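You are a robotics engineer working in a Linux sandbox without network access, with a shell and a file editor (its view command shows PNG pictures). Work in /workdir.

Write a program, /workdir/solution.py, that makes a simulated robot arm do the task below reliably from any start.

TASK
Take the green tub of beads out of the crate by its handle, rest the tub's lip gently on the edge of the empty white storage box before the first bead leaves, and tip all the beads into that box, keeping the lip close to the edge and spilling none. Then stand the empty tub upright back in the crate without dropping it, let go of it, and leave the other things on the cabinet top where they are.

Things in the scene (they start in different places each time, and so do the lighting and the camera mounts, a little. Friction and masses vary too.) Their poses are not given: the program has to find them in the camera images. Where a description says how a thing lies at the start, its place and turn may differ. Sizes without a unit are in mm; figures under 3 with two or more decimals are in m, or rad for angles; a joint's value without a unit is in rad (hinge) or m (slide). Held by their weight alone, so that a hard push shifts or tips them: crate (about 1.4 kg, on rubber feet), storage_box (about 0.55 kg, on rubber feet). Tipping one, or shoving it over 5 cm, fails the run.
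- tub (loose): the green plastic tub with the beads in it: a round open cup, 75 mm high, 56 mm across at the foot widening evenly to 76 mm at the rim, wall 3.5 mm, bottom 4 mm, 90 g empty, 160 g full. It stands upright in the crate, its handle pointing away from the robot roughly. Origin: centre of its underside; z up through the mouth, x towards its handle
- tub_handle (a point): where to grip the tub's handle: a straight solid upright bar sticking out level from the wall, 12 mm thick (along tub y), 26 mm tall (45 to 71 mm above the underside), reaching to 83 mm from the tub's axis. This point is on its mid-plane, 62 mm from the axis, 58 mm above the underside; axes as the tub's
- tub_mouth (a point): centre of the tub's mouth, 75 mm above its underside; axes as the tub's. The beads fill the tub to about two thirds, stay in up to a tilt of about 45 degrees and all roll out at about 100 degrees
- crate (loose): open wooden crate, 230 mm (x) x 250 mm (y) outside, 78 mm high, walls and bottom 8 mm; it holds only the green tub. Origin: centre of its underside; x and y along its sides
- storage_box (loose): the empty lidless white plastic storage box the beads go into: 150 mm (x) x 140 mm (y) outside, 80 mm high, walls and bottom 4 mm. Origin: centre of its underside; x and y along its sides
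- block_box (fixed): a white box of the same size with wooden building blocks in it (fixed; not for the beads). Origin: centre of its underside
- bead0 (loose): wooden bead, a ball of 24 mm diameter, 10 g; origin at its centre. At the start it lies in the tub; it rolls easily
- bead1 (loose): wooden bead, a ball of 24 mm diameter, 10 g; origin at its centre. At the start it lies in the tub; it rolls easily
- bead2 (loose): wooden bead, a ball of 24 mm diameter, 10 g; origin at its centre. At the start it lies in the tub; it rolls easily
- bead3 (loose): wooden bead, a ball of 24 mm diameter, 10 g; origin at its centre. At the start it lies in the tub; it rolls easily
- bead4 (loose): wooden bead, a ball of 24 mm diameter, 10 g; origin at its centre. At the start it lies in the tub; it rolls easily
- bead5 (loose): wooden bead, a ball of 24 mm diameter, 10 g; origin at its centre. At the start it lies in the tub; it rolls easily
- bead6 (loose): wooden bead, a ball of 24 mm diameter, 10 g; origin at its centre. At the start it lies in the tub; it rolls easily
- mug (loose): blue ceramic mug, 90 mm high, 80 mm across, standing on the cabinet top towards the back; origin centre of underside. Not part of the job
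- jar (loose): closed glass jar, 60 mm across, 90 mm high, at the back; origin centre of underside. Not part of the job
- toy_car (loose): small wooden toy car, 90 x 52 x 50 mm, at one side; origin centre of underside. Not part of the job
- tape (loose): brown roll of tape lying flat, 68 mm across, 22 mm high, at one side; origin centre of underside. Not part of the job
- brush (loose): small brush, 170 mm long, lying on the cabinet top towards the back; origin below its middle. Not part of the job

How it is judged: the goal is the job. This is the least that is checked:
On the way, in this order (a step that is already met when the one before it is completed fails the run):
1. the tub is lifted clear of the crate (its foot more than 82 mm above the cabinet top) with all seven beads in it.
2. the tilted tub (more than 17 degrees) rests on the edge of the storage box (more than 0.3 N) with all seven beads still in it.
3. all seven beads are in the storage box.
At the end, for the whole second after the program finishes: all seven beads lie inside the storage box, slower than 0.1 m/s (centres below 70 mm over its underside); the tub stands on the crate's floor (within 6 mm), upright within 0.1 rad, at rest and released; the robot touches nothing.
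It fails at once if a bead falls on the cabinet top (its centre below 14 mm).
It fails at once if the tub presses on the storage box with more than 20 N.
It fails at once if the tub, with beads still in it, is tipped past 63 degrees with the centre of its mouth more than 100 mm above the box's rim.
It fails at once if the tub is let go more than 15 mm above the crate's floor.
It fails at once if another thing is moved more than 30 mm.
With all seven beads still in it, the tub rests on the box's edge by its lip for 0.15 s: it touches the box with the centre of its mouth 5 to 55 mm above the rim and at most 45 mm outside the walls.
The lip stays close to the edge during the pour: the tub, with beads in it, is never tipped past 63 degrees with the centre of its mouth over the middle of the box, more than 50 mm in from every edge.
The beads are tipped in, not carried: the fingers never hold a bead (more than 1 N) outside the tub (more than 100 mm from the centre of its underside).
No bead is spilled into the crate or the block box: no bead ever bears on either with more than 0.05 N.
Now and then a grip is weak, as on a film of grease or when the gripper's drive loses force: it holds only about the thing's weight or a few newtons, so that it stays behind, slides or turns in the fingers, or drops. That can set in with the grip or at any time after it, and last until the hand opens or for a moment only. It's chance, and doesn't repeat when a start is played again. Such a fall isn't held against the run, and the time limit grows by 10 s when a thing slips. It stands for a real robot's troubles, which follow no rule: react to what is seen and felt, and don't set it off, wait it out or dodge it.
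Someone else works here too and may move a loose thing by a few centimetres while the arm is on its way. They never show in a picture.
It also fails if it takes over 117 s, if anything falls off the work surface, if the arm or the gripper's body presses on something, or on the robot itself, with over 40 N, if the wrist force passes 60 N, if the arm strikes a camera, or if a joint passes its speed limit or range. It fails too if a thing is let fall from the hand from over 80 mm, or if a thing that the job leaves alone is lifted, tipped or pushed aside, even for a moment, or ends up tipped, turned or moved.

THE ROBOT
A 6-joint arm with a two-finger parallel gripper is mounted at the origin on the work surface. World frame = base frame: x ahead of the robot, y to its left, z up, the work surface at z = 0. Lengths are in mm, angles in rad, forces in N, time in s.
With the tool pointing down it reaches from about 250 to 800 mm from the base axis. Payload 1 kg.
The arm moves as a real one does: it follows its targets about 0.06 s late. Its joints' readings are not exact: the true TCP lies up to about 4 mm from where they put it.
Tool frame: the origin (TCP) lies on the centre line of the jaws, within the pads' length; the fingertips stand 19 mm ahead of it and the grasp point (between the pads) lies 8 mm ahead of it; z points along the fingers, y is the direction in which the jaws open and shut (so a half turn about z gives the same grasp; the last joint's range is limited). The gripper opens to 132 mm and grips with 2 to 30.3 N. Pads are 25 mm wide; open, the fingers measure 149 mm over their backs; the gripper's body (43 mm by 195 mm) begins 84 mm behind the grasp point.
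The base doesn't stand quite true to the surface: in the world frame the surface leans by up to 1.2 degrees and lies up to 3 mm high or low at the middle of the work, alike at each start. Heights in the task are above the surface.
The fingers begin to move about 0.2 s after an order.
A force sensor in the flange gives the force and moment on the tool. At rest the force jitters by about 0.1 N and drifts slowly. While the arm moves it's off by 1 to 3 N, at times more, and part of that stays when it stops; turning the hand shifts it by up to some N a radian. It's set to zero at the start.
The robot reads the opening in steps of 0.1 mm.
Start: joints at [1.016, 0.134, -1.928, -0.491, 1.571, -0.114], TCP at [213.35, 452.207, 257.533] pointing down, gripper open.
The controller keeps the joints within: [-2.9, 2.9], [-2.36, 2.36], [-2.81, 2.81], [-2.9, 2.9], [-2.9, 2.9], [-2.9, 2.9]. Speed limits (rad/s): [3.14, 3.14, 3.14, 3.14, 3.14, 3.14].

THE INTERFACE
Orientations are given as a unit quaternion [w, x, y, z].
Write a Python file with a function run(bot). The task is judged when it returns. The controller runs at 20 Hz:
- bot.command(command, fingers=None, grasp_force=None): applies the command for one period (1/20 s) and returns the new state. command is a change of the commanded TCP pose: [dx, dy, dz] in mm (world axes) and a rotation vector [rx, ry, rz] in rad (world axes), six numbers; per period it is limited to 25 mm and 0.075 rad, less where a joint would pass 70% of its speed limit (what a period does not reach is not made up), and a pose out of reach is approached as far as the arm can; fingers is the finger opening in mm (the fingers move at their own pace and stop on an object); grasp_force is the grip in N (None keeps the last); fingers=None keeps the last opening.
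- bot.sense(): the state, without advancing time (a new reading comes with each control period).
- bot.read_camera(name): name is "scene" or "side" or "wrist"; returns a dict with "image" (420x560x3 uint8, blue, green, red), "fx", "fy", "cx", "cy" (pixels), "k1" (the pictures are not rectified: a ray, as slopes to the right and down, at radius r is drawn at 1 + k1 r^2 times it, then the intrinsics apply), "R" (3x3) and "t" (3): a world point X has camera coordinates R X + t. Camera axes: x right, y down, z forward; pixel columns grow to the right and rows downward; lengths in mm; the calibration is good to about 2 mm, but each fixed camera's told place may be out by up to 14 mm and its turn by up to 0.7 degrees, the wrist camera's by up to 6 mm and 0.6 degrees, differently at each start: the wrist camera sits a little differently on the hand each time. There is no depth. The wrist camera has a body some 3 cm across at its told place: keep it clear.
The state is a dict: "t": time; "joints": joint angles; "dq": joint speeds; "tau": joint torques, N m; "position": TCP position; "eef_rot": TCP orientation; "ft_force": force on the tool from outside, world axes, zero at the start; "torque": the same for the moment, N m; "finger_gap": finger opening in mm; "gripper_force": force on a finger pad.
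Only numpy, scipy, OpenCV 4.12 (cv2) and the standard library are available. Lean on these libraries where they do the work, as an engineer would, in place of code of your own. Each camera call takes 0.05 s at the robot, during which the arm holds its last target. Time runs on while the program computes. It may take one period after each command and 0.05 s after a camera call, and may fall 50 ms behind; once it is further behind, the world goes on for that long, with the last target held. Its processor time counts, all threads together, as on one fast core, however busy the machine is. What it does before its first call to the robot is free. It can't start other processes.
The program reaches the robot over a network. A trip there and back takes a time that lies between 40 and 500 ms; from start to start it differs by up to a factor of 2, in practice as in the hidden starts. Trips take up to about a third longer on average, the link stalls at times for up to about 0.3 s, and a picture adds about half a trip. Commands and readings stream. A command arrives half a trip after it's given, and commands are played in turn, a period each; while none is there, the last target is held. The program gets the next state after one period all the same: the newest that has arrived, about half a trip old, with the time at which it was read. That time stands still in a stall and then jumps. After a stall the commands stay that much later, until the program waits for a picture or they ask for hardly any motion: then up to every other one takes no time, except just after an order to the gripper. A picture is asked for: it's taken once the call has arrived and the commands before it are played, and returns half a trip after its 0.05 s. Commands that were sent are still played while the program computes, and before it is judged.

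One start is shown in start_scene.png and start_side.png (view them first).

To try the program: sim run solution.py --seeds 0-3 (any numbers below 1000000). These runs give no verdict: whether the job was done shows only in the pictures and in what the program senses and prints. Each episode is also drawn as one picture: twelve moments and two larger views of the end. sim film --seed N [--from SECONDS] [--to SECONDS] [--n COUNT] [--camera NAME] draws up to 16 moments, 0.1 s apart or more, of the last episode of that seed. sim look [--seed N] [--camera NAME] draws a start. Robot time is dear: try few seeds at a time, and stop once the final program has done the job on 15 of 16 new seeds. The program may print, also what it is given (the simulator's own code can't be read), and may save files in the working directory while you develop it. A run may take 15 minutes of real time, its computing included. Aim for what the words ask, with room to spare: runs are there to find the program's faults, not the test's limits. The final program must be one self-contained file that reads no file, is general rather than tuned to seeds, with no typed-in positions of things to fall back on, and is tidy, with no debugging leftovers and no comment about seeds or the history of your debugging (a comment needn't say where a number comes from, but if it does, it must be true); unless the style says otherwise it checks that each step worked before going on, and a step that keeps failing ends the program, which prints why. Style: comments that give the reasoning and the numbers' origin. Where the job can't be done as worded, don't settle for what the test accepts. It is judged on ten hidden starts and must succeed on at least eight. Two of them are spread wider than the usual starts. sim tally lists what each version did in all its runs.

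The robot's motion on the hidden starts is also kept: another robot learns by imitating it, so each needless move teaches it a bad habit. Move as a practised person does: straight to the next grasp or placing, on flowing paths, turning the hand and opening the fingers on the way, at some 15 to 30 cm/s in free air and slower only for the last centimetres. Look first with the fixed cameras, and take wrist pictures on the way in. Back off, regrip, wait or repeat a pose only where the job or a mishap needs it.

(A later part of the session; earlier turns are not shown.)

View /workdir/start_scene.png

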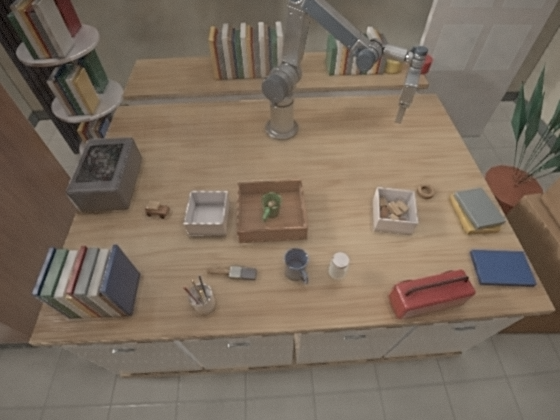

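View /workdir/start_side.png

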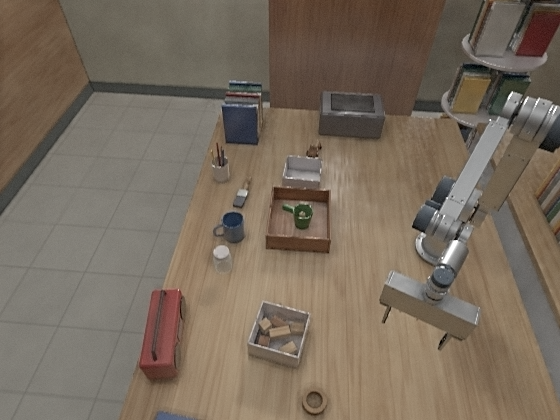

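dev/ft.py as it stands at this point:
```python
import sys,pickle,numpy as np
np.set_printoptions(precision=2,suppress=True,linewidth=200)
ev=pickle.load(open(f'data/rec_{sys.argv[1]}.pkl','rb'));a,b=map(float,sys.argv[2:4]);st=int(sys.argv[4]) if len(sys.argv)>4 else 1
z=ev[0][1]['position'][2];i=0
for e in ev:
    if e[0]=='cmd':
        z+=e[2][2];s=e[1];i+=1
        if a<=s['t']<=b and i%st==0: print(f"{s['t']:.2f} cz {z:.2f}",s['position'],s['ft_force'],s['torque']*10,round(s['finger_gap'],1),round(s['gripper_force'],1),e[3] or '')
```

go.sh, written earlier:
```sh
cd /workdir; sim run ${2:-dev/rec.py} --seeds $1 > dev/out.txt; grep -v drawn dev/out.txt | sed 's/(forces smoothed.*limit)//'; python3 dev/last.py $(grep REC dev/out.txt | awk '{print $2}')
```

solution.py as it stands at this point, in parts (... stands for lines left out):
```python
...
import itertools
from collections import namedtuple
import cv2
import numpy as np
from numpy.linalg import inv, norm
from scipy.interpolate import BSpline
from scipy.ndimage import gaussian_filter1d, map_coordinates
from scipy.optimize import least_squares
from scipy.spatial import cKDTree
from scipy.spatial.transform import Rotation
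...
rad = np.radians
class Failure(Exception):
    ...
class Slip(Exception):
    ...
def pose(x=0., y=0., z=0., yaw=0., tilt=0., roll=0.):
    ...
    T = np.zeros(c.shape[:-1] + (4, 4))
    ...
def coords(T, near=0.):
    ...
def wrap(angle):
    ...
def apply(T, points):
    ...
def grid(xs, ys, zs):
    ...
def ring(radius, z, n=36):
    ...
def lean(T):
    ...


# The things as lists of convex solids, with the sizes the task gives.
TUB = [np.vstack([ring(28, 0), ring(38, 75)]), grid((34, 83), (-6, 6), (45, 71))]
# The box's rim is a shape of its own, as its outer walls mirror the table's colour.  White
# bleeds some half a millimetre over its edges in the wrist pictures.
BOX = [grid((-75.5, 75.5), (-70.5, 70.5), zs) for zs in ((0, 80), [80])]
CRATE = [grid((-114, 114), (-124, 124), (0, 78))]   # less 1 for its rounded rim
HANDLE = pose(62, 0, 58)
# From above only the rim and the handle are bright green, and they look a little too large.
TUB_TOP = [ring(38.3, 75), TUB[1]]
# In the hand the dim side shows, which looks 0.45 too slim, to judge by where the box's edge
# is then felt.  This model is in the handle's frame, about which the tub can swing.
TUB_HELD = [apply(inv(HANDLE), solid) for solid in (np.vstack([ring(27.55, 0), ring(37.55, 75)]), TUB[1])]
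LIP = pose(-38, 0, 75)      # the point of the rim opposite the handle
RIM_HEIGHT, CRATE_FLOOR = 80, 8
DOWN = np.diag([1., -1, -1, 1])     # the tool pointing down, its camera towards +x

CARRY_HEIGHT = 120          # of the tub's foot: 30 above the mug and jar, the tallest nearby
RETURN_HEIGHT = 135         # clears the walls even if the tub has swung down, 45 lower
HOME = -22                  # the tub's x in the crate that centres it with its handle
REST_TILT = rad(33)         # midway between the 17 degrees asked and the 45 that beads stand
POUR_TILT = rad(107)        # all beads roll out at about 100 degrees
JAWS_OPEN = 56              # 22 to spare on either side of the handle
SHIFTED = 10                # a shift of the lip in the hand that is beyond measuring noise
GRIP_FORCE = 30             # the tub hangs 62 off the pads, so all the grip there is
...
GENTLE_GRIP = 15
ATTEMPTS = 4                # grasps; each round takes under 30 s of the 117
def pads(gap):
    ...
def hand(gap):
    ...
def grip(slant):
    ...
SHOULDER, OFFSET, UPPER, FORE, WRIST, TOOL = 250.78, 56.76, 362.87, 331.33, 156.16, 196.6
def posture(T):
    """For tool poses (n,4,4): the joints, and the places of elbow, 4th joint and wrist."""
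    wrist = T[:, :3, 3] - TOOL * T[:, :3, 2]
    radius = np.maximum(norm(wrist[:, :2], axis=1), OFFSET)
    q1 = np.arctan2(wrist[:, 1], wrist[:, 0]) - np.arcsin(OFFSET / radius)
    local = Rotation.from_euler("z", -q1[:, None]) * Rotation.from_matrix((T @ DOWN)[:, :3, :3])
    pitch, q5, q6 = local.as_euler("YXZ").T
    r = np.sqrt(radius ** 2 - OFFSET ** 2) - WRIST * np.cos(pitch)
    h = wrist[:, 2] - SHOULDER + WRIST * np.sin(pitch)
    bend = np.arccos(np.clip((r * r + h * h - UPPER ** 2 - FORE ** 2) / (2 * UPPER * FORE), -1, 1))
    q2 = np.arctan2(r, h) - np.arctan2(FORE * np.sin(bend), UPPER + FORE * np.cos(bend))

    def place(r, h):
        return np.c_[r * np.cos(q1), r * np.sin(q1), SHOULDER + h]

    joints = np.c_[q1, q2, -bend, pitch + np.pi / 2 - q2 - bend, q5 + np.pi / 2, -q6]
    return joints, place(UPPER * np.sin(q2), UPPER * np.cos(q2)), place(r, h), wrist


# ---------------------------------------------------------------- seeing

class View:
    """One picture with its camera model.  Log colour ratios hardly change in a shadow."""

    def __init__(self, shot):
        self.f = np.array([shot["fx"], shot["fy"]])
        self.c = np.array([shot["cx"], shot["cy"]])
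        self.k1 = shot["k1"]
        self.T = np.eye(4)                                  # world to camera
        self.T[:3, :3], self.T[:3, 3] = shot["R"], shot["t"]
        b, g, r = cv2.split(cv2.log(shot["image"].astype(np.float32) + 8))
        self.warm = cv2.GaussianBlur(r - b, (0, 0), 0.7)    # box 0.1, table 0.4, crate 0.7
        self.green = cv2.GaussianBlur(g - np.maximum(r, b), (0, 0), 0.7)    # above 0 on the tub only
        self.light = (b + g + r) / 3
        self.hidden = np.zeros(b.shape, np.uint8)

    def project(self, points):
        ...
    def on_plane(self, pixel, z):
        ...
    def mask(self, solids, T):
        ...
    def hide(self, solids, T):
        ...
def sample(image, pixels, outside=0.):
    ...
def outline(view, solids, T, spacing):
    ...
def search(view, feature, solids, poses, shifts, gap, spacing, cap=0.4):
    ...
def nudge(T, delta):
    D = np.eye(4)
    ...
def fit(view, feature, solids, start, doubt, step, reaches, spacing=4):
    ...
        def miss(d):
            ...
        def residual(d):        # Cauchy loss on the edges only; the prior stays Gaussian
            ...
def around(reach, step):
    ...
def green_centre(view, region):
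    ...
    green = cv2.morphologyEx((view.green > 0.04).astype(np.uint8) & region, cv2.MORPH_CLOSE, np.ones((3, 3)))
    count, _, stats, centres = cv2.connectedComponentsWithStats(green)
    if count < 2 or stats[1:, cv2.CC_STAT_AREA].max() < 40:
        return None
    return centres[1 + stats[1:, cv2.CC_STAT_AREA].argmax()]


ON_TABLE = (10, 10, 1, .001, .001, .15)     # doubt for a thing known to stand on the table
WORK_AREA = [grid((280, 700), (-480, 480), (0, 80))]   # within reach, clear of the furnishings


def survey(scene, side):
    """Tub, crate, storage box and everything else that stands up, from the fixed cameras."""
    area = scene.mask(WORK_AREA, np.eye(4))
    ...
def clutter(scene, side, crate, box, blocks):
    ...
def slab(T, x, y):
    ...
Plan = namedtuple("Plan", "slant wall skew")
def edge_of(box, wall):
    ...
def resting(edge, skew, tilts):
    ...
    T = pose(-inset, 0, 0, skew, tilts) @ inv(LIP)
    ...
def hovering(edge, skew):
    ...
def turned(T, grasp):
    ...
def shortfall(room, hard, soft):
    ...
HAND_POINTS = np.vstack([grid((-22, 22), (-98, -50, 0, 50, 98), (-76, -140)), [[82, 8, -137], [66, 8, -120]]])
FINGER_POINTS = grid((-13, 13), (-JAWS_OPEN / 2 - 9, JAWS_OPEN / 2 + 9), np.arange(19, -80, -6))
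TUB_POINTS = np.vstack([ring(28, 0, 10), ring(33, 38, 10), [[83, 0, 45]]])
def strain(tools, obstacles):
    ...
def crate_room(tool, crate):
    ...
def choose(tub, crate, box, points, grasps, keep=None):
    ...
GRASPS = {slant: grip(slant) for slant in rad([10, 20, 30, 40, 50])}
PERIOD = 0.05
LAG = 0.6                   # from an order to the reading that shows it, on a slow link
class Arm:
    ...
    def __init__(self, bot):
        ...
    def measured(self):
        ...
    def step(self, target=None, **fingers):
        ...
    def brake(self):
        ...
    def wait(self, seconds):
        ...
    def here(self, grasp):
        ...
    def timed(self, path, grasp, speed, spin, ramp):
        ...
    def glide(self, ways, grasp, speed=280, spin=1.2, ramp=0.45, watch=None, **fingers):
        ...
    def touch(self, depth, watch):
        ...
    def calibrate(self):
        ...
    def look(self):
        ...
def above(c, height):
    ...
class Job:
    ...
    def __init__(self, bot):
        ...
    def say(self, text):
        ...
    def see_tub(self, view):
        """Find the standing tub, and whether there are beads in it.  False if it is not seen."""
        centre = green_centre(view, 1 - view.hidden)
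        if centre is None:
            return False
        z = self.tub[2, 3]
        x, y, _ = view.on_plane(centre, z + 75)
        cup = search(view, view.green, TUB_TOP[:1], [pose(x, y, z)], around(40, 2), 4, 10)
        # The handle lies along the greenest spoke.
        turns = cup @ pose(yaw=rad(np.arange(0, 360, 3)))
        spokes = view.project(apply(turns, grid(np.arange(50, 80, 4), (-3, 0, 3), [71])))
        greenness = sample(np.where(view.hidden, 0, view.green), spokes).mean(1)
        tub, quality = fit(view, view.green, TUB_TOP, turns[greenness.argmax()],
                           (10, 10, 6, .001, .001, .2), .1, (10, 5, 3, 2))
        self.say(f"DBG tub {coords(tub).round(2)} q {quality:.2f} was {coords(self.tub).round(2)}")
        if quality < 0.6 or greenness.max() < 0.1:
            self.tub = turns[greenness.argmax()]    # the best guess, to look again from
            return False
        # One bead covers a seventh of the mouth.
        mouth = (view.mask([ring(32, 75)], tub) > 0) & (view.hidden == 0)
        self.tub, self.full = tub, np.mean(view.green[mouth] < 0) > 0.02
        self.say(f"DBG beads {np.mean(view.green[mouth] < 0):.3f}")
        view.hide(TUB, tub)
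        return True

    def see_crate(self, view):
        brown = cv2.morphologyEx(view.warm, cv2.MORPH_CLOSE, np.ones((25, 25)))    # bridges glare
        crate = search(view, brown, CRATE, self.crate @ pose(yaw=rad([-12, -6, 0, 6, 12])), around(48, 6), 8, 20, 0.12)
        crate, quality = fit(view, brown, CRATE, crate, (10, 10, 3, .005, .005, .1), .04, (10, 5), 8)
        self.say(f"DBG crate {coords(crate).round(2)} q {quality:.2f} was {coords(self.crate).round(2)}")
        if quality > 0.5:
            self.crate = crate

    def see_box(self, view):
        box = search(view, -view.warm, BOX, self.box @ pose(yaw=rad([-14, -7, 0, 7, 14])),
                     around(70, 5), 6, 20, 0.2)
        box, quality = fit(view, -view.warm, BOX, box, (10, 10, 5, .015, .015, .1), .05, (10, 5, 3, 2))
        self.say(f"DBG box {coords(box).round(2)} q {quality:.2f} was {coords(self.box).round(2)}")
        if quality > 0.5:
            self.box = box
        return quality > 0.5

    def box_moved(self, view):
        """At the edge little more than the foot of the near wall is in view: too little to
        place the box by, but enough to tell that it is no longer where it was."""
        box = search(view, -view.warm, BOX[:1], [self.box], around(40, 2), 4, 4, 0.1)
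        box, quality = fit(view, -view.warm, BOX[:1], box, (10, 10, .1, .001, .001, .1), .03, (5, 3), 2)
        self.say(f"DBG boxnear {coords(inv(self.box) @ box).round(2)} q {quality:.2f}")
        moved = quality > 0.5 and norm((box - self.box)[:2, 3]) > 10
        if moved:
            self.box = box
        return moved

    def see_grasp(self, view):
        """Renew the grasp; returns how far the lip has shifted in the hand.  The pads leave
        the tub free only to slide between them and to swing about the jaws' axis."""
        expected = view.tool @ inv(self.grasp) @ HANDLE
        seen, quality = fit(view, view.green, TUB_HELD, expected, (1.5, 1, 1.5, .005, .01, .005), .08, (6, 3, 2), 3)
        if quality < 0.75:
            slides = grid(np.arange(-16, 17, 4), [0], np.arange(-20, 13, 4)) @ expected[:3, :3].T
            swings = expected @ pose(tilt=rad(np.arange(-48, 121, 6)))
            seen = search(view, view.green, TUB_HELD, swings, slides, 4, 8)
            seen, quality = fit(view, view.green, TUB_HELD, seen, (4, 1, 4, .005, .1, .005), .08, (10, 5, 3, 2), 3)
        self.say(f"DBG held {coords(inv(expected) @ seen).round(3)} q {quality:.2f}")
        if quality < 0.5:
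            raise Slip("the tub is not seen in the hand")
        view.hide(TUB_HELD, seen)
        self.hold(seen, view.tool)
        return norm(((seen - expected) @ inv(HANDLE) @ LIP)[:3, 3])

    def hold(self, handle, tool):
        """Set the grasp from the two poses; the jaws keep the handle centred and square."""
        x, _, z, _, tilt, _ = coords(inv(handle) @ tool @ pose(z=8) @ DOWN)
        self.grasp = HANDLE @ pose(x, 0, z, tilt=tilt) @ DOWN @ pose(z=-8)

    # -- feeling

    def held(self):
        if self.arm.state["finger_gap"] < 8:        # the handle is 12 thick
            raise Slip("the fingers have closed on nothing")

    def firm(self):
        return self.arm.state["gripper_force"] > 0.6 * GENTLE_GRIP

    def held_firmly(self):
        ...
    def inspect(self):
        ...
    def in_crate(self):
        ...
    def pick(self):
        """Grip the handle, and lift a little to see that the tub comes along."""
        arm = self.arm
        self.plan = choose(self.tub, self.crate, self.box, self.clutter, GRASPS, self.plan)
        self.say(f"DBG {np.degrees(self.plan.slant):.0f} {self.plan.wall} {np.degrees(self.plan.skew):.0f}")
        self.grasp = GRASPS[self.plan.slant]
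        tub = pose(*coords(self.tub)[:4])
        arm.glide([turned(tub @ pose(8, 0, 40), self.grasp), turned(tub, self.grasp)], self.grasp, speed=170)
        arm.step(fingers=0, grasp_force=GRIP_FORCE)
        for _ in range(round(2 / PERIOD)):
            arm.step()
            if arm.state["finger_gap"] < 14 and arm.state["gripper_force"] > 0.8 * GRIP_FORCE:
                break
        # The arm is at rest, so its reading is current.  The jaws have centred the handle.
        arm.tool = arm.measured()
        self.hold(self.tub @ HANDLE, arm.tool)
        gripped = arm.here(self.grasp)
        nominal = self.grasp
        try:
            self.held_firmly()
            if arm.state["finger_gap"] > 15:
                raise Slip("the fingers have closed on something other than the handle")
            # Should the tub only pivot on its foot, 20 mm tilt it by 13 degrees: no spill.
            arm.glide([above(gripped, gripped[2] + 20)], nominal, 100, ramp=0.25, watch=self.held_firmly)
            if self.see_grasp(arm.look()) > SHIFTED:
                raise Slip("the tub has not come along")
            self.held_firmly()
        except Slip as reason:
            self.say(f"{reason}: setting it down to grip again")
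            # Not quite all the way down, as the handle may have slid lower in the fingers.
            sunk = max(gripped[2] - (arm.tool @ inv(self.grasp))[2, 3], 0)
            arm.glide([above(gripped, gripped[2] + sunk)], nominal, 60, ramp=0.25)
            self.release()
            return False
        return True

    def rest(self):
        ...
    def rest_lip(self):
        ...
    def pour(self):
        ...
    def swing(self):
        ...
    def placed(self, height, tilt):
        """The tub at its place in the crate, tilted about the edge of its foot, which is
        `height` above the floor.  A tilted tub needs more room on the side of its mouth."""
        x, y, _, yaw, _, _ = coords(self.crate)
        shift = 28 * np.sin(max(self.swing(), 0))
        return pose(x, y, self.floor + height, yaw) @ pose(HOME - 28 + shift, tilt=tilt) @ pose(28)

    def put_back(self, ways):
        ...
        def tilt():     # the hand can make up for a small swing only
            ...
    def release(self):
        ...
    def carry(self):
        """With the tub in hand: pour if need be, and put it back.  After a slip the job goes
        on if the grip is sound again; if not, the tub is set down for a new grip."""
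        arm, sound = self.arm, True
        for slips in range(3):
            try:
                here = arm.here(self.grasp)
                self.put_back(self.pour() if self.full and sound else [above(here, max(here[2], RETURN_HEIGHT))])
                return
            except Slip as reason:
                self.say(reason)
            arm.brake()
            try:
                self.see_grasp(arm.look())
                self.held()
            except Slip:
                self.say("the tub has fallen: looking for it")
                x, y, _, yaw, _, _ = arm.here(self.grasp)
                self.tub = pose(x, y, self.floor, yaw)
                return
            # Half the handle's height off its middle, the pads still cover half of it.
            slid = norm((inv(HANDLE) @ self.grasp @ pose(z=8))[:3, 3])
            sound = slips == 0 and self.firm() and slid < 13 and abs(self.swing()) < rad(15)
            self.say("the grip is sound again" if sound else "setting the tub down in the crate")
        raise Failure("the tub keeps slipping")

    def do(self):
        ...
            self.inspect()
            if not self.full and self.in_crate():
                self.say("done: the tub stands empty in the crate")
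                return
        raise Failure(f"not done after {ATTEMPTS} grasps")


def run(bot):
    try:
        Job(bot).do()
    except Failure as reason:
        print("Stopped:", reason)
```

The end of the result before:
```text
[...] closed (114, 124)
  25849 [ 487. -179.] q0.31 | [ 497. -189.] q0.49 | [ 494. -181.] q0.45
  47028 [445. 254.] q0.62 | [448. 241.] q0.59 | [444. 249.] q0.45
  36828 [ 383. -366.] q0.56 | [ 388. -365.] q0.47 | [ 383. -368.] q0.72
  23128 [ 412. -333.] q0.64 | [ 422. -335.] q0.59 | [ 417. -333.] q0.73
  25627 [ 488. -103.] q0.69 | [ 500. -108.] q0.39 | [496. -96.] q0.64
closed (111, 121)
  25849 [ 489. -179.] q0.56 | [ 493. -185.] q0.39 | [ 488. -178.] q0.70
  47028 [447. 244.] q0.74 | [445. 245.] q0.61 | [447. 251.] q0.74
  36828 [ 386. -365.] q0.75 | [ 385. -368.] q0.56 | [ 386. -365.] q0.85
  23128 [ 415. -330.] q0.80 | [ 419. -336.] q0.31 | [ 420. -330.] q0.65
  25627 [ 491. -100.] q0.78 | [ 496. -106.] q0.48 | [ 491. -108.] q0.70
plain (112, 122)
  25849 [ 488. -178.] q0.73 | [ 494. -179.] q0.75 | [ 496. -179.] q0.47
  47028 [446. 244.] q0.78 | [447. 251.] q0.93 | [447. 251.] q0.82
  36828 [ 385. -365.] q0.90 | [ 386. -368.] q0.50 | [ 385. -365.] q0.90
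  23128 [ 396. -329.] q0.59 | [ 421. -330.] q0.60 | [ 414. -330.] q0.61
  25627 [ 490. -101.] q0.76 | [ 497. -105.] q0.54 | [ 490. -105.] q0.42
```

```bash
cd /workdir; python3 - <<'E'
s=open('solution.py').read()
def rep(a,b,n=1):
    global s
    assert s.count(a)>=1,a
    s=s.replace(a,b)
a=s.index("# From above only the rim");b=s.index("LIP = pose")
s=s[:a]+'''TUB_TOP = [ring(38, 75), TUB[1]]                    # all that is bright green from above
TUB_HELD = [apply(inv(HANDLE), s) for s in TUB]     # about the handle, on which it can swing
'''+s[b:]
rep("CRATE = [grid((-114, 114), (-124, 124), (0, 78))]   # less 1 for its rounded rim","CRATE = [grid((-111, 111), (-121, 121), (0, 78))]   # to mid-wall: its rim looks like the table")
rep('''    """One picture with its camera model.  Log colour ratios hardly change in a shadow."""''','''    """One picture with its camera model and the colour measures that the things show in."""''')
a=s.index("        b, g, r = cv2.split(cv2.log");b=s.index("        self.hidden = np.zeros(b.shape")
s=s[:a]+'''        b, g, r = cv2.split(shot["image"].astype(np.float32) + 8)
        # A ratio hardly changes in a shadow: white is about 0.1, the table 0.4, the crate 0.7.
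        self.warm = cv2.GaussianBlur(cv2.log(r / b), (0, 0), 0.7)
        # Above 0 on the tub only.  A difference, as a ratio would let a bright background
        # eat into the dark tub's edge.
        self.green = cv2.GaussianBlur(g - np.maximum(r, b), (0, 0), 0.7) / 100
        self.light = cv2.log(b * g * r) / 3
'''+s[b:]
rep('''        crate = search(view, brown, CRATE, self.crate @ pose(yaw=rad([-12, -6, 0, 6, 12])), around(48, 6), 8, 20, 0.12)
        crate, quality = fit(view, brown, CRATE, crate, (10, 10, 3, .005, .005, .1), .04, (10, 5), 8)
''','''        x, y, _, yaw, _, _ = coords(self.crate)
        turns = pose(x, y, self.floor - CRATE_FLOOR, yaw + rad([-12, -6, 0, 6, 12]))
        crate = search(view, brown, CRATE, turns, around(48, 6), 8, 20, 0.12)
        crate, quality = fit(view, brown, CRATE, crate, ON_TABLE, .04, (10, 5), 8)
''')
rep("        if quality > 0.5:\n            self.crate","        if quality > 0.4:\n            self.crate")
rep("ON_TABLE = (10, 10, 1, .001","ON_TABLE = (10, 10, .1, .001")
rep("(10, 10, .1, .001, .001, .1), .03","ON_TABLE, .03")
rep("(1.5, 1, 1.5, .005, .01, .005), .08, (6, 3, 2), 3)","(2, 1, 2, .005, .02, .005), .06, (6, 3, 2), 3)")
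rep("(4, 1, 4, .005, .1, .005), .08,","(4, 1, 4, .005, .1, .005), .06,")
rep('''            raise Slip("the tub is not seen in the hand")
''','''            return np.inf
''')
rep('''"""Renew the grasp; returns how far the lip has shifted in the hand.  The pads leave
        the tub free only to slide between them and to swing about the jaws' axis."""''','''"""Renew the grasp.  Returns how far the lip has shifted in the hand, infinity if the tub
        is not seen.  The pads let it only slide between them and swing about the jaws' axis."""''')
rep('''            try:
                self.see_grasp(arm.look())
                self.held()
            except Slip:
''','''            seen = np.isfinite(self.see_grasp(arm.look()))
            if self.empty_handed():
''')
rep("sound = slips == 0 and self.firm()","sound = slips == 0 and seen and self.firm()")
rep('''    def held(self):
        if self.arm.state["finger_gap"] < 8:        # the handle is 12 thick
''','''    def empty_handed(self):
        return self.arm.state["finger_gap"] < 8     # the handle is 12 thick

    def held(self):
        if self.empty_handed():
''')
rep('''        self.say(f"DBG beads {np.mean(view.green[mouth] < 0):.3f}")''','''        self.say(f"DBG beads {np.mean(view.green[mouth] < 0):.3f} {np.percentile(view.green[mouth], [1, 3, 10, 50]).round(2)}")''')
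open('solution.py','w').write(s)
r=open('dev/rec.py').read()
def mk(name,code):
    open(f'dev/{name}.py','w').write(r.replace("def run(bot):",code+"\ndef run(bot):"))
weak='''
W={'on':False,'f':2}
oc=Rec.command
def cmd(s,c,**k):
    if W['on']:
        if k.get('fingers'): W['on']=False
        else: k['grasp_force']=W['f']
    return oc(s,c,**k)
Rec.command=cmd
'''
mk('injB',weak+'''
op=S.Job.pour
def pour(s):
    r=op(s);W['on']=True;W['f']=2.5;return r
S.Job.pour=pour
''')
mk('injC','''
op=S.Job.pour
def pour(s):
    if not hasattr(s,'x'): s.x=1;S.POUR_TILT=np.radians(84)
    r=op(s);S.POUR_TILT=np.radians(107);return r
S.Job.pour=pour
ob=S.Job.see_box
def sb(s,v):
    r=ob(s,v)
    if not hasattr(s,'y'):
        s.y=1;e=S.edge_of(s.box,s.plan.wall);s.box=S.pose(*(-22*e[:3,0]))@s.box
    return r
S.Job.see_box=sb
''')
E
python3 dev/plan.py | cut -c1-60 | head -24 | paste - -; python3 dev/replay.py 25849 47028 36828 23128 25627 | grep -e 'DBG tub' -e beads; bash dev/go.sh 17 dev/injB.py; cp pics/m.png pics/m2.png;  bash dev/go.sh 18 dev/injC.py
```

```text
1 [ 585. -264.] -10.0 40.0 3 13.0 [0.   0.   0.05 0.   0.06]	2 [442. -91.] 20.0 30.0 1 -13.0 [0.   0.   0.15 0.   0.98] r
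3 [ 516. -251.] -10.0 40.0 0 0.0 [0.   0.   0.   0.   0.58] 	4 [ 500. -112.] 20.0 40.0 0 26.0 [0.   0.   0.04 0.   0.01] 
5 [424. 264.] -10.0 40.0 1 -13.0 [0.   0.   0.   0.   0.01] 	6 [548. 345.] -20.0 40.0 1 0.0 [0.   0.   0.05 0.   0.01] ro
7 [470.  -0.] 20.0 30.0 1 -13.0 [0.   0.   0.27 0.   0.  ] r	8 [ 386. -302.] -10.0 40.0 0 0.0 [0.   0.   0.   0.   0.01] 
9 [458.  70.] 10.0 40.0 3 -13.0 [0.   0.   0.   0.   0.01] r	10 [443.  32.] -20.0 40.0 3 -26.0 [0.   0.   0.   0.   0.01]
11 [ 462. -347.] 0.0 40.0 0 0.0 [0.   0.   0.   0.   0.01] r	12 [ 528. -114.] 0.0 40.0 1 0.0 [0.   0.   0.   0.02 0.01] r
13 [431. 141.] 0.0 50.0 0 -13.0 [0.   0.   0.04 0.   0.23] r	14 [ 428. -350.] 10.0 40.0 0 0.0 [0.   0.   0.   0.   0.01] 
15 [ 499. -170.] -10.0 40.0 0 13.0 [0.   0.   0.   0.   0.01	16 [470. -25.] 10.0 50.0 0 -26.0 [0.   0.   0.05 0.   0.57] 
17 [ 459. -341.] 0.0 40.0 0 0.0 [0.   0.   0.   0.   0.01] r	18 [ 489. -329.] 10.0 30.0 0 13.0 [0.   0.   0.42 0.   0.  ]
19 [ 435. -306.] -10.0 40.0 0 0.0 [0.   0.   0.   0.   0.01]	20 [ 572. -283.] 20.0 40.0 0 26.0 [0.   0.   0.08 0.   0.01]
21 [420. 334.] -20.0 40.0 0 13.0 [0.   0.   0.11 0.   0.01] 	22 [423. 313.] 0.0 40.0 0 0.0 [0.   0.   0.06 0.   0.01] roo
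23 [609. -59.] 0.0 40.0 3 -13.0 [0.   0.03 0.01 0.   0.01] r	24 [532.  56.] -20.0 50.0 3 -26.0 [0.   0.   0.   0.   0.22]
  4.6 s  DBG tub [ 462.6  -171.46   10.1    -0.04   -0.     -0.  ] q 1.00 was [ 454.58 -166.28    8.      0.     -0.      0.  ]
  4.6 s  DBG beads 0.335 [-0.29 -0.25 -0.18  0.13]
 27.7 s  DBG tub [ 459.22 -180.24   10.25   -0.05   -0.     -0.  ] q 1.01 was [ 470.54 -177.5    10.1    -0.06   -0.      0.  ]
 27.7 s  DBG beads 0.000 [0.22 0.24 0.27 0.39]
  3.3 s  DBG tub [430.68 240.88   2.07  -0.19  -0.    -0.  ] q 1.00 was [433.9  244.28   8.    -0.17  -0.     0.  ]
  3.3 s  DBG beads 0.368 [-0.24 -0.21 -0.14  0.11]
  4.9 s  DBG tub [ 364.97 -356.82   13.25    0.1    -0.     -0.  ] q 1.01 was [ 373.38 -339.01    8.      0.17   -0.      0.  ]
  4.9 s  DBG beads 0.400 [-0.29 -0.24 -0.19  0.08]
 28.8 s  DBG tub [ 350.5  -367.25   13.47   -0.04   -0.      0.  ] q 1.00 was [ 362.89 -366.44   13.25   -0.08   -0.      0.  ]
 28.8 s  DBG beads 0.000 [0.13 0.17 0.22 0.38]
  5.7 s  DBG tub [ 386.   -332.23   14.38   -0.1    -0.     -0.  ] q 0.97 was [ 391.32 -330.71    8.      0.     -0.      0.  ]
  5.7 s  DBG beads 0.240 [-0.22 -0.2  -0.11  0.22]
 30.4 s  DBG tub [ 382.9  -330.57   14.     -0.05   -0.      0.  ] q 0.97 was [ 395.8  -329.49   14.38   -0.07   -0.      0.  ]
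 30.4 s  DBG beads 0.000 [0.28 0.3  0.33 0.51]
  4.7 s  DBG tub [ 464.79 -103.99    9.65    0.19   -0.     -0.  ] q 1.01 was [460.45 -92.92   8.     0.17  -0.     0.  ]
  4.7 s  DBG beads 0.229 [-0.23 -0.21 -0.11  0.18]
 29.5 s  DBG tub [ 456.77 -104.92    9.36    0.06   -0.      0.  ] q 1.03 was [ 472.05 -104.09    9.65    0.03   -0.      0.  ]
 29.5 s  DBG beads 0.000 [0.27 0.32 0.37 0.53]
seed 17: ran (31.5 s, 0.27 s of it while the program computed)
  peaks : {'wrist_N': 5.57, 'joint_speed': 0.54}
  printed:
      3.2 s  DBG tub [490.25 272.36   2.52   0.02  -0.    -0.  ] q 0.99 was [494.99 275.24   8.     0.    -0.     0.  ]
      3.2 s  DBG beads 0.313 [-0.24 -0.2  -0.15  0.23]
      3.2 s  DBG crate [503.83 267.33  -5.54  -0.03   0.    -0.  ] q 0.90 was [508.17 281.06  -0.    -0.03   0.     0.  ]
      3.2 s  DBG 40 0 0
      5.9 s  DBG held [-1.483 -0.473  0.897  0.001  0.016 -0.004] q 1.04
      9.2 s  DBG held [-0.596 -0.224 -0.686  0.001 -0.007 -0.006] q 1.00
      9.2 s  DBG box [ 451.95 -341.13    4.28    0.02    0.     -0.02] q 1.00 was [ 454.4  -343.65    0.      0.03   -0.     -0.  ]
      9.2 s  DBG 40 0 0
     10.9 s  DBG held [ 0.33   0.043 -0.551  0.    -0.007 -0.008] q 1.01
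     10.9 s  DBG boxnear [-0.52  0.19  0.07  0.    0.    0.  ] q 0.99
    DBG   peak 0.8 end 0.7
    DBG   peak 5.4 end 4.6
     15.2 s  the lip rests on the edge, -0.2 mm from where it was seen
     22.8 s  DBG held [ 0.631  0.033  1.017  0.     0.002 -0.005] q 1.02
     22.8 s  DBG crate [507.89 260.86  -5.53  -0.07   0.     0.  ] q 0.55 was [503.83 267.33  -5.54  -0.03   0.    -0.  ]
    DBG   peak 2.0 end 0.5
     25.8 s  DBG floor 1.3 tilt 0.00
     27.6 s  DBG tub [484.55 263.04   2.5   -0.06  -0.     0.  ] q 1.02 was [485.99 262.3    2.52  -0.07  -0.     0.  ]
     27.6 s  DBG beads 0.000 [0.24 0.27 0.31 0.45]
     27.6 s  DBG crate [503.74 267.11  -5.62  -0.03   0.    -0.  ] q 0.82 was [507.89 260.86  -5.53  -0.07   0.     0.  ]
     27.6 s  done: the tub stands empty in the crate
    REC 34849
1 run
seed 18: ran (57.04 s, 0.55 s of it while the program computed)
  peaks : {'wrist_N': 18.11, 'joint_speed': 0.54}; upsets: ['storage_box was moved 35 mm at 9.1 s']
  printed:
      3.4 s  DBG tub [488.93 339.39   1.23   0.11  -0.    -0.  ] q 1.00 was [507.08 344.48   8.     0.17  -0.     0.  ]
      3.4 s  DBG beads 0.284 [-0.24 -0.19 -0.12  0.21]
      3.4 s  DBG crate [504.92 331.82  -6.8   -0.09   0.    -0.  ] q 0.69 was [506.38 338.81  -0.01  -0.13   0.     0.  ]
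      3.4 s  DBG 40 0 0
      6.2 s  DBG held [-1.495 -0.455  0.451  0.     0.011 -0.004] q 0.99
      9.7 s  DBG held [-0.403 -0.186 -1.173  0.    -0.013 -0.008] q 1.03
      9.7 s  DBG box [ 511.41 -327.96    4.94    0.01    0.01   -0.02] q 0.98 was [ 470.88 -334.43    0.     -0.     -0.     -0.  ]
      9.7 s  DBG 40 0 0
    DBG resync [ 4.62935823 -4.31067417 11.69125615]
     11.4 s  DBG held [ 1.546  0.319  1.103 -0.001 -0.016 -0.009] q 1.03
     11.4 s  DBG boxnear [21.43  0.17 -0.12  0.    0.    0.  ] q 0.79
     11.4 s  the lip is not over the edge as planned: looking again
    DBG resync [ -6.40314585   1.80798257 -13.28593929]
     12.8 s  DBG held [-1.343 -0.116 -0.372  0.     0.007 -0.002] q 1.00
     12.8 s  DBG box [ 502.67 -325.82    4.81    0.02    0.01   -0.02] q 0.96 was [ 510.84 -327.79    4.81    0.01    0.01   -0.02]
     12.8 s  DBG 40 0 0
    DBG resync [2.71407043 4.17241569 3.53703841]
     14.6 s  DBG held [ 1.081  0.199  0.054 -0.001 -0.006 -0.007] q 1.03
     14.6 s  DBG boxnear [-3.07  3.91 -0.   -0.05 -0.    0.  ] q 0.86
    DBG   peak 2.3 end 2.1
     19.3 s  the lip rests on the edge, -3.0 mm from where it was seen
     25.9 s  DBG held [-0.313  0.135 -0.428 -0.    -0.011 -0.006] q 1.04
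     25.9 s  DBG crate [507.54 328.43  -6.8   -0.11   0.    -0.  ] q 0.79 was [504.92 331.82  -6.8   -0.09   0.    -0.  ]
    DBG   peak 6.3 end 5.6
     28.8 s  DBG floor 0.4 tilt 0.00
    DBG resync [-1.14339151 -4.31919248 -4.63088077]
     30.6 s  DBG tub [485.39 331.     0.65  -0.12  -0.     0.  ] q 1.01 was [485.68 330.94   1.23  -0.11  -0.     0.  ]
     30.6 s  DBG beads 0.044 [-0.1  -0.05  0.33  0.5 ]
     30.6 s  DBG crate [504.77 330.49  -6.7   -0.09   0.     0.  ] q 0.65 was [507.54 328.43  -6.8   -0.11   0.    -0.  ]
     30.6 s  DBG 40 0 0
     33.5 s  DBG held [-1.184 -0.709  0.418  0.001  0.003 -0.009] q 1.03
     36.9 s  DBG held [-0.154 -0.532 -0.13   0.001 -0.002 -0.009] q 0.99
     36.9 s  DBG box [ 498.63 -327.34    4.66    0.01    0.01   -0.02] q 0.98 was [ 502.67 -325.82    4.81    0.02    0.01   -0.02]
     36.9 s  DBG 40 0 0
     38.6 s  DBG held [ 2.229  0.29  -2.23  -0.001  0.072 -0.009] q 0.88
     38.6 s  DBG boxnear [-2.4   1.77  0.02 -0.02 -0.    0.  ] q 0.80
    DBG   peak 6.0 end 6.0
     40.0 s  the lip rests on the edge, +3.9 mm from where it was seen
     47.7 s  DBG held [-3.843  0.16  -1.44  -0.     0.031 -0.009] q 1.01
     47.7 s  DBG crate [507.65 328.19  -6.82  -0.12  -0.    -0.  ] q 0.75 was [504.77 330.49  -6.7   -0.09   0.     0.  ]
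    DBG   peak 5.9 end 4.8
     51.1 s  DBG floor -0.1 tilt 0.00
     53.1 s  DBG tub [489.96 330.69   0.76  -0.13  -0.    -0.  ] q 0.99 was [488.47 330.44   1.23  -0.12  -0.     0.  ]
     53.1 s  DBG beads 0.000 [0.35 0.37 0.4  0.51]
     53.1 s  DBG crate [505.01 330.67  -6.77  -0.09   0.    -0.  ] q 0.67 was [507.65 328.19  -6.82  -0.12  -0.    -0.  ]
     53.1 s  done: the tub stands empty in the crate
    REC 15597
1 run
```

```bash
cd /workdir; python3 dev/ft.py 15597 10.5 12 2; echo;  python3 dev/ft.py 15597 37 41 2; echo; python3 dev/ft.py 34849 11 18 3;  python3 dev/ft.py 34849 19 22 15
```

```text
10.51 cz 200.35 [ 607.98 -333.28  200.8 ] [ 1.26  1.17 -1.66] [ 0.26 -2.74 -0.67] 12.0 15.0 
10.60 cz 184.09 [ 619.75 -332.26  202.72] [ 1.69  2.58 -1.47] [-0.26 -3.21 -0.58] 12.0 15.0 
10.72 cz 169.43 [ 634.22 -329.89  202.47] [ 1.11  0.44 -0.61] [ 0.03 -2.13 -0.76] 12.0 15.0 
10.82 cz 159.65 [ 643.93 -328.46  196.28] [ 2.07  1.63 -1.77] [ 0.43 -2.39 -0.91] 12.0 15.0 
10.93 cz 155.41 [ 644.34 -327.85  181.1 ] [ 3.37  1.28 -2.91] [ 0.28 -1.55 -0.89] 12.0 15.0 
11.02 cz 154.79 [ 647.38 -328.29  171.87] [10.82  2.2   8.14] [  2.04 -11.13  -1.2 ] 12.0 15.0 
11.56 cz 155.77 [ 651.27 -328.29  166.78] [12.16  2.31 14.15] [ -0.   -14.41  -0.4 ] 12.0 15.0 
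11.66 cz 162.43 [ 651.28 -328.31  166.81] [12.22  1.58 14.02] [  0.07 -14.41  -0.29] 12.0 15.0 
11.78 cz 177.77 [ 651.28 -328.29  166.8 ] [12.03  1.35 14.45] [ -0.03 -14.36  -0.32] 12.0 15.0 
11.88 cz 197.48 [ 651.19 -328.22  166.8 ] [13.77  1.39 15.13] [ -1.87 -18.08   0.45] 12.0 15.0 
11.97 cz 196.17 [ 647.64 -326.6   166.36] [6.11 0.2  0.7 ] [ -2.43 -10.17   0.2 ] 12.0 15.0 

37.10 cz 203.15 [ 605.96 -321.23  204.65] [ 1.63  1.23 -0.18] [ 0.3  -4.07 -0.65] 11.9 29.7 
37.19 cz 204.82 [ 605.89 -321.34  204.34] [ 1.07  0.38 -0.52] [-1.64 -3.68  0.79] 12.0 15.0 
37.28 cz 207.43 [ 605.89 -321.36  204.28] [ 1.6   1.46 -0.47] [ 0.46 -3.94 -0.71] 12.0 15.0 
37.37 cz 209.90 [ 607.65 -321.47  202.88] [ 0.1   1.24 -0.34] [ 0.11 -4.16 -0.34] 12.0 15.0 
37.49 cz 211.09 [ 612.92 -320.4   201.45] [ 0.73  1.14 -0.41] [ 0.19 -3.79 -0.37] 12.0 15.0 
37.58 cz 210.02 [ 620.75 -319.29  204.23] [ 0.78  1.97 -0.98] [ 0.06 -3.49 -0.42] 12.0 15.0 
37.69 cz 201.11 [ 631.15 -318.23  207.66] [ 1.31  0.84 -1.  ] [ 0.07 -2.92 -0.53] 12.0 15.0 
37.77 cz 184.56 [ 638.64 -318.33  208.87] [ 1.32  0.42 -0.77] [ 0.27 -2.31 -0.51] 12.0 15.0 
37.89 cz 169.99 [ 649.12 -318.83  207.58] [-0.6   2.51 -1.94] [ 0.42 -0.87 -0.73] 12.0 15.0 
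37.99 cz 160.25 [ 654.46 -319.45  198.19] [ 1.84  1.16 -1.5 ] [ 0.18 -1.12 -1.02] 12.0 15.0 
38.06 cz 156.04 [ 653.9  -319.04  188.5 ] [2.08 0.84 0.31] [ 0.53 -0.72 -0.98] 12.0 15.0 
38.17 cz 155.42 [ 654.72 -319.48  172.03] [ 2.43  0.96 -1.32] [ 0.17 -1.12 -1.02] 12.0 15.0 
38.75 cz 155.12 [ 653.63 -322.24  156.5 ] [ 2.86  1.47 -0.29] [ 0.56 -1.59 -1.19] 12.0 15.0 
38.87 cz 154.82 [ 653.6  -322.33  156.48] [ 3.18  1.52 -0.54] [ 0.75 -1.79 -1.19] 12.0 15.0 
38.96 cz 154.52 [ 653.62 -322.38  156.52] [ 3.24  1.86 -0.41] [ 0.39 -1.34 -1.18] 12.0 15.0 
39.07 cz 154.22 [ 653.67 -322.53  156.57] [ 3.08  1.55 -1.06] [ 0.2  -1.08 -1.09] 12.0 15.0 
39.14 cz 153.92 [ 653.71 -322.6   156.59] [ 2.71  1.88 -1.06] [ 0.09 -1.07 -1.01] 12.0 15.0 
39.26 cz 153.62 [ 653.69 -322.6   156.42] [ 2.94  1.39 -0.39] [ 0.27 -1.11 -1.14] 12.0 15.0 
39.35 cz 153.32 [ 653.81 -322.65  156.14] [3.61 1.74 1.3 ] [ 0.6  -1.26 -1.26] 12.0 15.0 
39.45 cz 155.91 [ 653.93 -322.72  155.97] [3.58 2.05 1.95] [ 0.77 -1.43 -1.14] 12.0 15.0 
39.54 cz 155.91 [ 654.03 -322.76  155.81] [4.31 1.76 2.58] [ 0.91 -1.44 -1.34] 12.0 15.0 
39.63 cz 155.91 [ 654.09 -322.78  155.66] [4.24 2.36 3.48] [ 1.09 -1.54 -1.29] 12.0 15.0 
39.73 cz 155.91 [ 653.99 -322.65  155.63] [6.83 1.29 4.74] [-1.08 -6.38 -0.24] 12.0 15.0 
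39.86 cz 155.91 [ 653.91 -322.61  155.62] [8.48 0.51 5.46] [-1.88 -8.83  0.19] 12.0 15.0 
39.96 cz 155.91 [ 653.92 -322.6   155.62] [8.34 0.35 5.15] [-1.95 -8.71  0.19] 12.0 15.0 
40.06 cz 155.95 [ 653.92 -322.6   155.63] [8.25 0.59 5.59] [-1.94 -8.84  0.25] 12.0 15.0 
40.16 cz 157.38 [ 653.91 -322.61  155.63] [8.47 0.46 5.23] [-2.05 -8.89  0.18] 12.0 15.0 
40.25 cz 161.11 [ 653.92 -322.61  155.64] [8.2  0.99 5.28] [-1.91 -8.82  0.22] 12.0 15.0 
40.35 cz 165.40 [ 653.93 -322.57  155.62] [8.14 0.45 5.25] [-2.28 -8.37  0.4 ] 12.0 15.0 
40.46 cz 168.64 [ 652.68 -322.13  156.53] [8.25 0.23 1.12] [-2.61 -9.88  0.24] 12.0 15.0 
40.56 cz 171.61 [ 647.72 -321.25  158.87] [6.6  1.24 1.32] [-0.3  -8.51 -0.6 ] 12.0 15.0 
40.66 cz 174.44 [ 642.6  -321.01  163.19] [7.15 2.18 0.57] [ 0.18 -7.25 -1.04] 12.0 15.0 
40.76 cz 177.13 [ 638.73 -321.05  166.62] [6.8  0.71 0.34] [ 0.46 -7.22 -1.  ] 12.0 15.0 
40.86 cz 179.65 [ 635.13 -321.07  169.58] [6.43 1.5  1.13] [ 0.47 -6.66 -1.11] 12.0 15.0 
40.96 cz 182.00 [ 631.38 -321.07  172.41] [6.35 1.98 1.64] [ 0.51 -6.42 -1.19] 12.0 15.0 

11.08 cz 152.68 [ 610.06 -334.98  154.17] [ 2.73 -0.72 -1.34] [ 0.29 -0.55  0.93] 12.0 15.0 
11.23 cz 152.23 [ 609.97 -334.97  154.01] [ 2.42 -1.02 -1.32] [ 0.46 -0.5   0.8 ] 12.0 15.0 
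11.38 cz 151.78 [ 609.87 -334.93  153.77] [ 2.44 -1.49 -1.41] [ 0.56 -0.53  0.98] 12.0 15.0 
11.53 cz 151.33 [ 609.93 -334.95  153.73] [ 2.56 -0.82 -1.56] [ 0.55 -0.55  0.92] 12.0 15.0 
11.68 cz 150.88 [ 609.95 -334.98  153.33] [ 2.27 -1.22 -1.08] [ 0.52 -0.62  0.82] 12.0 15.0 
11.83 cz 150.43 [ 609.83 -334.89  152.27] [ 2.74 -1.3  -1.37] [ 0.67 -0.5   1.  ] 12.0 15.0 
11.97 cz 149.98 [ 609.84 -334.9   151.78] [ 2.49 -1.44 -0.95] [ 0.37 -0.38  1.08] 12.0 15.0 
12.13 cz 151.28 [ 609.84 -334.89  151.29] [ 2.71 -1.09 -1.11] [ 0.29 -0.52  0.94] 12.0 15.0 
12.28 cz 151.28 [ 609.83 -334.9   150.84] [ 2.75 -0.9  -1.13] [ 0.37 -0.47  0.92] 12.0 15.0 
12.43 cz 151.28 [ 609.83 -334.9   150.7 ] [ 2.4  -0.86 -0.99] [ 0.28 -0.62  0.89] 12.0 15.0 
12.57 cz 151.28 [ 609.56 -334.72  150.49] [ 2.42 -1.03 -1.1 ] [ 0.33 -0.57  0.89] 12.0 15.0 
12.70 cz 151.28 [ 609.42 -334.64  150.39] [ 2.52 -0.95 -0.65] [ 0.56 -0.66  0.84] 12.0 15.0 
12.88 cz 150.83 [ 609.31 -334.57  150.3 ] [ 2.45 -1.14 -1.31] [ 0.53 -0.58  0.9 ] 12.0 15.0 
13.03 cz 150.38 [ 609.28 -334.56  150.28] [ 2.83 -1.4  -1.31] [ 0.55 -0.55  0.88] 12.0 15.0 
13.18 cz 149.93 [ 609.28 -334.55  150.28] [ 2.33 -1.12 -1.01] [ 0.56 -0.57  0.89] 12.0 15.0 
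13.31 cz 149.48 [ 609.29 -334.54  150.29] [ 2.12 -1.09 -1.25] [ 0.57 -0.64  0.94] 12.0 15.0 
13.48 cz 149.03 [ 609.53 -334.71  150.46] [ 2.28 -1.35 -1.04] [ 0.42 -0.74  0.9 ] 12.0 15.0 
13.63 cz 148.58 [ 609.84 -334.91  150.7 ] [ 2.13 -0.88 -1.3 ] [ 0.66 -0.73  0.74] 12.0 15.0 
13.78 cz 148.13 [ 610.09 -335.03  150.89] [ 2.22 -0.9  -1.99] [ 0.59 -0.6   0.81] 12.0 15.0 
13.93 cz 147.68 [ 610.3  -335.2   151.07] [ 1.77 -0.9  -2.09] [ 0.69 -0.76  0.8 ] 12.0 15.0 
14.08 cz 147.23 [ 610.5  -335.32  151.21] [ 2.23 -1.08 -1.53] [ 0.61 -0.78  0.71] 12.0 15.0 
14.22 cz 146.78 [ 610.68 -335.42  151.37] [ 1.8  -0.78 -1.46] [ 0.63 -0.8   0.72] 12.0 15.0 
14.37 cz 146.33 [ 610.56 -335.33  150.39] [ 2.35 -0.6  -1.16] [ 0.35 -0.65  0.89] 12.0 15.0 
14.53 cz 145.88 [ 610.28 -335.07  148.6 ] [ 3.25 -0.86 -0.3 ] [ 0.61 -1.16  0.79] 12.0 15.0 
14.68 cz 148.91 [ 610.44 -335.16  148.28] [ 3.64 -0.84  0.87] [ 0.88 -1.61  0.72] 12.0 15.0 
14.79 cz 148.91 [ 610.51 -335.18  148.08] [ 4.41 -0.17  1.2 ] [ 0.76 -2.24  0.75] 12.0 15.0 
14.97 cz 148.91 [ 609.94 -334.82  147.7 ] [ 6.35 -1.76  2.84] [-2.12 -5.89  2.16] 12.0 15.0 
15.11 cz 148.91 [ 609.68 -334.66  147.52] [ 7.24 -2.01  3.82] [-2.4  -5.69  2.42] 12.0 15.0 
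15.28 cz 149.04 [ 609.29 -334.43  147.82] [ 5.61 -1.48  0.84] [-1.72 -5.65  2.13] 12.0 15.0 
15.43 cz 150.83 [ 609.17 -334.33  148.09] [ 5.07 -0.97 -0.38] [ 0.26 -4.79  1.24] 12.0 15.0 
15.58 cz 155.00 [ 609.08 -334.69  149.33] [ 2.61 -0.15 -1.88] [ 0.61 -0.31  1.03] 12.0 15.0 
15.73 cz 159.97 [ 607.91 -335.03  152.6 ] [ 3.12 -0.31 -1.46] [ 0.49 -0.39  0.85] 12.0 15.0 
15.85 cz 164.89 [ 604.48 -334.9   155.9 ] [ 3.62 -0.22 -1.92] [0.52 0.25 1.06] 12.0 15.0 
16.02 cz 169.51 [ 598.35 -334.97  161.86] [ 2.73 -1.57 -2.32] [0.53 1.03 1.09] 12.0 15.0 
16.18 cz 173.78 [ 592.83 -335.02  167.1 ] [ 2.08 -0.62 -1.08] [0.32 1.4  1.1 ] 12.0 15.0 
16.31 cz 177.67 [ 588.13 -335.01  170.87] [ 2.03 -0.95 -2.63] [0.26 1.94 1.16] 12.0 15.0 
16.48 cz 181.14 [ 581.2  -335.06  175.8 ] [ 4.31 -1.47 -1.86] [0.19 3.05 1.37] 12.0 15.0 
16.63 cz 184.12 [ 574.9  -335.12  179.6 ] [ 3.86 -1.69 -1.31] [0.16 3.64 1.27] 12.0 15.0 
16.77 cz 186.55 [ 568.69 -335.2   182.8 ] [ 3.08 -1.05 -0.21] [-0.01  4.14  1.23] 12.0 15.0 
16.92 cz 188.37 [ 562.25 -335.26  185.55] [ 4.   -0.42 -0.06] [-0.28  4.88  1.26] 12.0 15.0 
17.08 cz 189.68 [ 554.54 -335.4   188.36] [2.24 0.43 0.07] [-0.26  5.47  1.29] 12.0 15.0 
17.23 cz 190.55 [ 548.25 -335.72  193.15] [ 2.72 -0.56 -1.46] [-0.14  5.84  1.39] 12.0 15.0 
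17.37 cz 191.02 [ 541.93 -335.99  195.71] [ 4.04 -0.83 -0.1 ] [-0.36  6.5   1.31] 12.0 15.0 
17.52 cz 191.14 [ 534.61 -336.1   196.29] [ 4.05 -0.06  0.41] [-0.39  6.97  1.32] 12.0 15.0 
17.68 cz 190.82 [ 527.21 -336.3   196.66] [ 2.15 -0.18  1.12] [-0.53  7.36  1.12] 12.0 15.0 
17.83 cz 189.99 [ 520.11 -336.49  196.68] [ 3.37 -0.42 -0.01] [-0.41  7.61  1.26] 12.0 15.0 
17.98 cz 188.65 [ 513.37 -336.69  196.28] [3.57 0.25 0.75] [-0.5   7.84  1.27] 12.0 15.0 
19.17 cz 194.55 [ 484.19 -336.73  185.36] [ 2.34 -0.97  2.48] [-1.09  7.95  0.95] 12.0 2.5 {'grasp_force': 2.5}
19.92 cz 242.83 [ 539.07 -336.88  225.1 ] [ 1.97 -1.51 -0.42] [-0.18  5.33  1.03] 12.0 2.5 {'grasp_force': 2.5}
20.67 cz 224.27 [ 603.12 -228.12  239.5 ] [ 1.78 -0.43  0.14] [ 0.85 -1.09  0.77] 12.0 2.5 {'grasp_force': 2.5}
21.42 cz 203.55 [597.81 -24.47 210.65] [ 1.   -1.15 -0.59] [ 0.75 -3.76  0.56] 12.0 2.5 {'grasp_force': 2.5}
```

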